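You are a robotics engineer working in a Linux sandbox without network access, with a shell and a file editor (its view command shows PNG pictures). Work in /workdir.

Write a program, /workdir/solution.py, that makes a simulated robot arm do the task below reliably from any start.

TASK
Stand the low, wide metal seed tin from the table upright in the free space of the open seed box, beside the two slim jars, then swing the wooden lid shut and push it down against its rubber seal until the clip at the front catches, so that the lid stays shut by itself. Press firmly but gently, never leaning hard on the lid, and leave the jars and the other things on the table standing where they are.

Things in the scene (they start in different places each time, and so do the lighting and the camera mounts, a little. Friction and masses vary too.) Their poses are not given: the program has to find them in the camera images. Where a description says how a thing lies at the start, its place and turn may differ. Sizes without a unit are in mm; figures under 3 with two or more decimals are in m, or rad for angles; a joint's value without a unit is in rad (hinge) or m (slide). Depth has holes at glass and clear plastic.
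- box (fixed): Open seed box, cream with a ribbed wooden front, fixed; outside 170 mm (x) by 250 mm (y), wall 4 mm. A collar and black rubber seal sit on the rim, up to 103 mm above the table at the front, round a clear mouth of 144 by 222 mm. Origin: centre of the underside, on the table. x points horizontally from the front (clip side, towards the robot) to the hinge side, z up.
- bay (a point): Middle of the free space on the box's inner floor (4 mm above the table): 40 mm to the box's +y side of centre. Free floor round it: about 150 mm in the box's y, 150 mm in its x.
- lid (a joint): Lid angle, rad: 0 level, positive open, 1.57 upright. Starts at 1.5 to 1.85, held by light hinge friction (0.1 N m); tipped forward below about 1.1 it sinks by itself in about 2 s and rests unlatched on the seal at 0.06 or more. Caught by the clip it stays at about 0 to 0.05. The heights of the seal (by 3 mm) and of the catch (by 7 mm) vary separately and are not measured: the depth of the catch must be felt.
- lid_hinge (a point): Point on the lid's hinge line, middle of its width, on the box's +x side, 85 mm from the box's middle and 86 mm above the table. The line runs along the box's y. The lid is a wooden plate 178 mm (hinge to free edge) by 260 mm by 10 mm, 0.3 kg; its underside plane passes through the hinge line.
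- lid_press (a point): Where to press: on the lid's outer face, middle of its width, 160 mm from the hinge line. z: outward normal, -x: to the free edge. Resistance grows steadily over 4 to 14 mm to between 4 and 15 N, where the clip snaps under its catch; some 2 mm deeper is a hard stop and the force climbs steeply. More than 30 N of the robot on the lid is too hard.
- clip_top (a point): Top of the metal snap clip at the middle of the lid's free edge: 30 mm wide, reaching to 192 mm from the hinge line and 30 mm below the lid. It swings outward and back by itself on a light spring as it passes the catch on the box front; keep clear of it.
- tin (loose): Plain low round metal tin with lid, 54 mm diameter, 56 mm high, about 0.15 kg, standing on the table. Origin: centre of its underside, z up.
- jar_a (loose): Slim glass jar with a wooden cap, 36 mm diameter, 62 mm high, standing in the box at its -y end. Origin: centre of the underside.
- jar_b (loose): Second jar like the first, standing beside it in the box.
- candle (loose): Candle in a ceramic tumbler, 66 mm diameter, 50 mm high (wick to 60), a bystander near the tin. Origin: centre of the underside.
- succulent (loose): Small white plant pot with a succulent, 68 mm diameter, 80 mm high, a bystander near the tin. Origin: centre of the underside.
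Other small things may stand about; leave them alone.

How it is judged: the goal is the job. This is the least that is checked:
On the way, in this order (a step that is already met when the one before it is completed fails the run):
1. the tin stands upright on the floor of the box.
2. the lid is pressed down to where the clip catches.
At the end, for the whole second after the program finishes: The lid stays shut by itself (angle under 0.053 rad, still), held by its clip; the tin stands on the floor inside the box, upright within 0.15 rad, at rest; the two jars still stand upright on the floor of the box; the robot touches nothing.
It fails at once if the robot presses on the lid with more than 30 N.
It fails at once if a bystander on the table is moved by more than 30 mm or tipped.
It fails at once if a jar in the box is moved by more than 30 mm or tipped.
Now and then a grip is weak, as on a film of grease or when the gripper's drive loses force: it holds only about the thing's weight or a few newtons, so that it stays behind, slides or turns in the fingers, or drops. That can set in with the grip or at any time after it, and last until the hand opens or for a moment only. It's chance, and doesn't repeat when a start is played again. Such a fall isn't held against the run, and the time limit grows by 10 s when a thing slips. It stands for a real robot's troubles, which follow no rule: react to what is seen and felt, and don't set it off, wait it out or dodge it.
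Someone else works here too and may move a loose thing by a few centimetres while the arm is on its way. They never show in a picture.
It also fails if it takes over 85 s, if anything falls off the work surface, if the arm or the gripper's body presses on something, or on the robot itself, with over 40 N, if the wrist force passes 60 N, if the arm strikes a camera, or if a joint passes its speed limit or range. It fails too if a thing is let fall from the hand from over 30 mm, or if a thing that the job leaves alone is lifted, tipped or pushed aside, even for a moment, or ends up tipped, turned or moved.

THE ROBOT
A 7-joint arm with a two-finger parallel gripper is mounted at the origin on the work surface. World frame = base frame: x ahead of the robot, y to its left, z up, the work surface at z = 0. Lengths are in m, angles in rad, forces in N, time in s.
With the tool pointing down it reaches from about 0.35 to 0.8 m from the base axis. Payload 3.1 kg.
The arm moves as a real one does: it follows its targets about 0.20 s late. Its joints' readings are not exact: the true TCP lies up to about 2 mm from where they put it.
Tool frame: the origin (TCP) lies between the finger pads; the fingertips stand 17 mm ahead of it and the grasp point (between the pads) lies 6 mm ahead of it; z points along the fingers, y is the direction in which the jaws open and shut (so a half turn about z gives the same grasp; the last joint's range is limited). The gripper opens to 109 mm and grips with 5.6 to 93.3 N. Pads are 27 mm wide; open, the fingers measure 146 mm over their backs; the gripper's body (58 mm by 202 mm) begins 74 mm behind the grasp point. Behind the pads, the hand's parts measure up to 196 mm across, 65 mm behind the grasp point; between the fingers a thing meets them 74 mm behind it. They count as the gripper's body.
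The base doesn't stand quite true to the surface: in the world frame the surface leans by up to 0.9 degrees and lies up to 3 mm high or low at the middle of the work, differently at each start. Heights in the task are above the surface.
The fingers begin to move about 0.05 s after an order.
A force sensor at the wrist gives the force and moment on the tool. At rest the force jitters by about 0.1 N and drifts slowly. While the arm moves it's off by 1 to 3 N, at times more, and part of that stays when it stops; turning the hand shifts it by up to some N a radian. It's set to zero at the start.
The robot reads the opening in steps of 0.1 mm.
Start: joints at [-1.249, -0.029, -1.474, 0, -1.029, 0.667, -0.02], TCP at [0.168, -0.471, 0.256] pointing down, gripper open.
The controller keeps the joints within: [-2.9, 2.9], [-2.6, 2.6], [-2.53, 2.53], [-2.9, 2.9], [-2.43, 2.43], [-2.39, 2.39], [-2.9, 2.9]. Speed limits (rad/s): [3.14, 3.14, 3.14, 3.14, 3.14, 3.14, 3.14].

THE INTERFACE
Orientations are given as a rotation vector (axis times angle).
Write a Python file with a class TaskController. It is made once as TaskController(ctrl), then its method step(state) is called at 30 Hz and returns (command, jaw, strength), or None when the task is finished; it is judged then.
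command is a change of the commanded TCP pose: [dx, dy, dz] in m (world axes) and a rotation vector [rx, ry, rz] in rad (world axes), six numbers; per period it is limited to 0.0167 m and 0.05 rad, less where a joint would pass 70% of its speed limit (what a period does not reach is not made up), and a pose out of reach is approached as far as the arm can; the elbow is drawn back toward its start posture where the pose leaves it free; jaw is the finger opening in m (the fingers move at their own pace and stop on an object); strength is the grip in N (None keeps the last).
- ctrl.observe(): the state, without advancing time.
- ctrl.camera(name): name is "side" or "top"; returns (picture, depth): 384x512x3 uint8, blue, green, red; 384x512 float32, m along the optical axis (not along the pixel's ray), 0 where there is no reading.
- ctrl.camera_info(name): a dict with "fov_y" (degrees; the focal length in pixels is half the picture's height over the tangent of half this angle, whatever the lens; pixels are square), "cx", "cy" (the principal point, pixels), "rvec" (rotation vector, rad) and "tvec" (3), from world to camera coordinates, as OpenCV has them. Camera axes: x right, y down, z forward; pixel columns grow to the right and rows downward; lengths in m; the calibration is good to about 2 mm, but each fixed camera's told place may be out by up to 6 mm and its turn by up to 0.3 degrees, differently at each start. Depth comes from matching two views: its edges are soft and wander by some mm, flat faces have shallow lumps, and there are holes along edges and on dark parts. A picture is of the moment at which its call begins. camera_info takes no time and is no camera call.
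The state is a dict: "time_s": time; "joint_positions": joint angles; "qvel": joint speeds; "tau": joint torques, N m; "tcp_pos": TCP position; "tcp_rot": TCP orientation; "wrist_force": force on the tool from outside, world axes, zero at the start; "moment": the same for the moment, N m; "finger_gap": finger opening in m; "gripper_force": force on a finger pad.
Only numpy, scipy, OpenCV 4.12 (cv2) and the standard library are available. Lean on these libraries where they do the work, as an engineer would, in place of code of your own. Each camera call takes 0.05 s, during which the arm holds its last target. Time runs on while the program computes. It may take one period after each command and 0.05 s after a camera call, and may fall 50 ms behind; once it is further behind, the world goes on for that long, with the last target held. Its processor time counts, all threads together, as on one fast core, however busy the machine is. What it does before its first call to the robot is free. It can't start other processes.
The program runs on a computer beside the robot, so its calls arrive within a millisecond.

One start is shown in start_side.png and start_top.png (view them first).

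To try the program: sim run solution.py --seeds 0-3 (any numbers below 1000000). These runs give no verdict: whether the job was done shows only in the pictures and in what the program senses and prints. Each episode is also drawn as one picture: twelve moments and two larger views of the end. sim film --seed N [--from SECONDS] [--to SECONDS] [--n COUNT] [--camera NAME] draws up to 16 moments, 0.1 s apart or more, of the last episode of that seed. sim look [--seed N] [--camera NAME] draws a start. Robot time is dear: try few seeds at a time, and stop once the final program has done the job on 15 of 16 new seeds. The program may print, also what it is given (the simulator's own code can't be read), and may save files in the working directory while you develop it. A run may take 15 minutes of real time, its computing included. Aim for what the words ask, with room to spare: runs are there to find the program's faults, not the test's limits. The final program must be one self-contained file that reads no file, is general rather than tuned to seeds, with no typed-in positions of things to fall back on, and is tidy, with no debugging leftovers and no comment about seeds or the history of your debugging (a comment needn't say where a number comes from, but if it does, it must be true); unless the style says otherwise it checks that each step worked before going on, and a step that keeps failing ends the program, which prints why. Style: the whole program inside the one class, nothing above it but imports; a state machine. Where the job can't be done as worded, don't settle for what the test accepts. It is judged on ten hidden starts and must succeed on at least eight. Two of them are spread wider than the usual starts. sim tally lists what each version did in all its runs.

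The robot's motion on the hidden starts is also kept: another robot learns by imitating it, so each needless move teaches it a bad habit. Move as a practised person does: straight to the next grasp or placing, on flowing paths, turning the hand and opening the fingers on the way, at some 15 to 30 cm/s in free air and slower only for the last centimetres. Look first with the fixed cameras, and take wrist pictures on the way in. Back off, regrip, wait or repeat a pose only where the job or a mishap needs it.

```bash
cd /workdir; ls -la; sim --help; nproc; python3 -c "import scipy,numpy;print(scipy.__version__,numpy.__version__)"
```

View /workdir/start_side.png

View /workdir/start_top.png

```text
total 484
drwxr-xr-x  3 agent agent   4096 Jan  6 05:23 .
drwxr-xr-x 23 root  root    4096 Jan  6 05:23 ..
drwxr-xr-x  2 agent agent   4096 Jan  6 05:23 pics
-rw-r--r--  1 agent agent 237220 Jan  1  1970 start_side.png
-rw-r--r--  1 agent agent 242226 Jan  1  1970 start_top.png
usage: sim [-h] {run,look,film,tally} ...

positional arguments:
  {run,look,film,tally}

options:
  -h, --help            show this help message and exit
4
1.16.1 2.3.5
```

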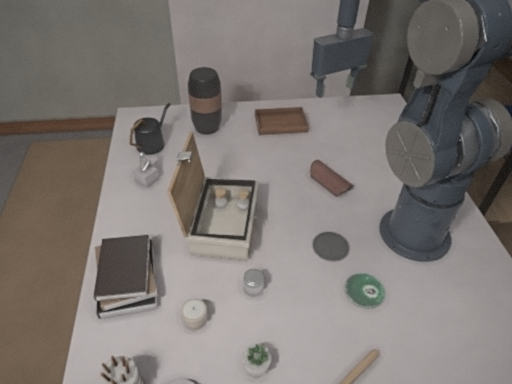

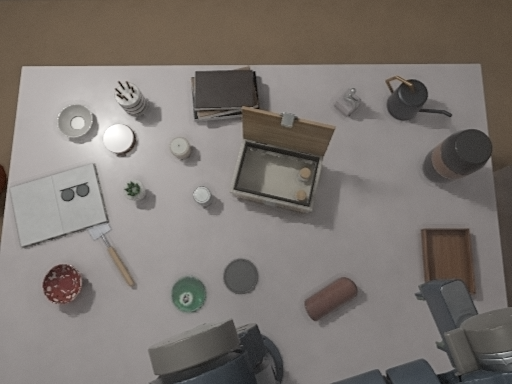

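```bash
cd /workdir; for c in run look film tally; do sim $c --help; done; ls pics; sim tally; for s in 0 1 2; do sim look --seed $s; done; ls pics
```

```text
usage: sim run [-h] [--seeds SEEDS] [--film] program

positional arguments:
  program

options:
  -h, --help     show this help message and exit
  --seeds SEEDS
  --film
usage: sim look [-h] [--seed SEED] [--camera CAMERA]

options:
  -h, --help       show this help message and exit
  --seed SEED
  --camera CAMERA
usage: sim film [-h] [--seed SEED] [--from START] [--to STOP] [--n N]
                [--camera CAMERA]

options:
  -h, --help       show this help message and exit
  --seed SEED
  --from START
  --to STOP
  --n N
  --camera CAMERA
usage: sim tally [-h] [program]

positional arguments:
  program

options:
  -h, --help  show this help message and exit
no runs yet
picture: /workdir/pics/look_1.png
picture: /workdir/pics/look_2.png
picture: /workdir/pics/look_3.png
look_1.png
look_2.png
look_3.png
```

View /workdir/pics/look_1.png

View /workdir/pics/look_2.png

View /workdir/pics/look_3.png

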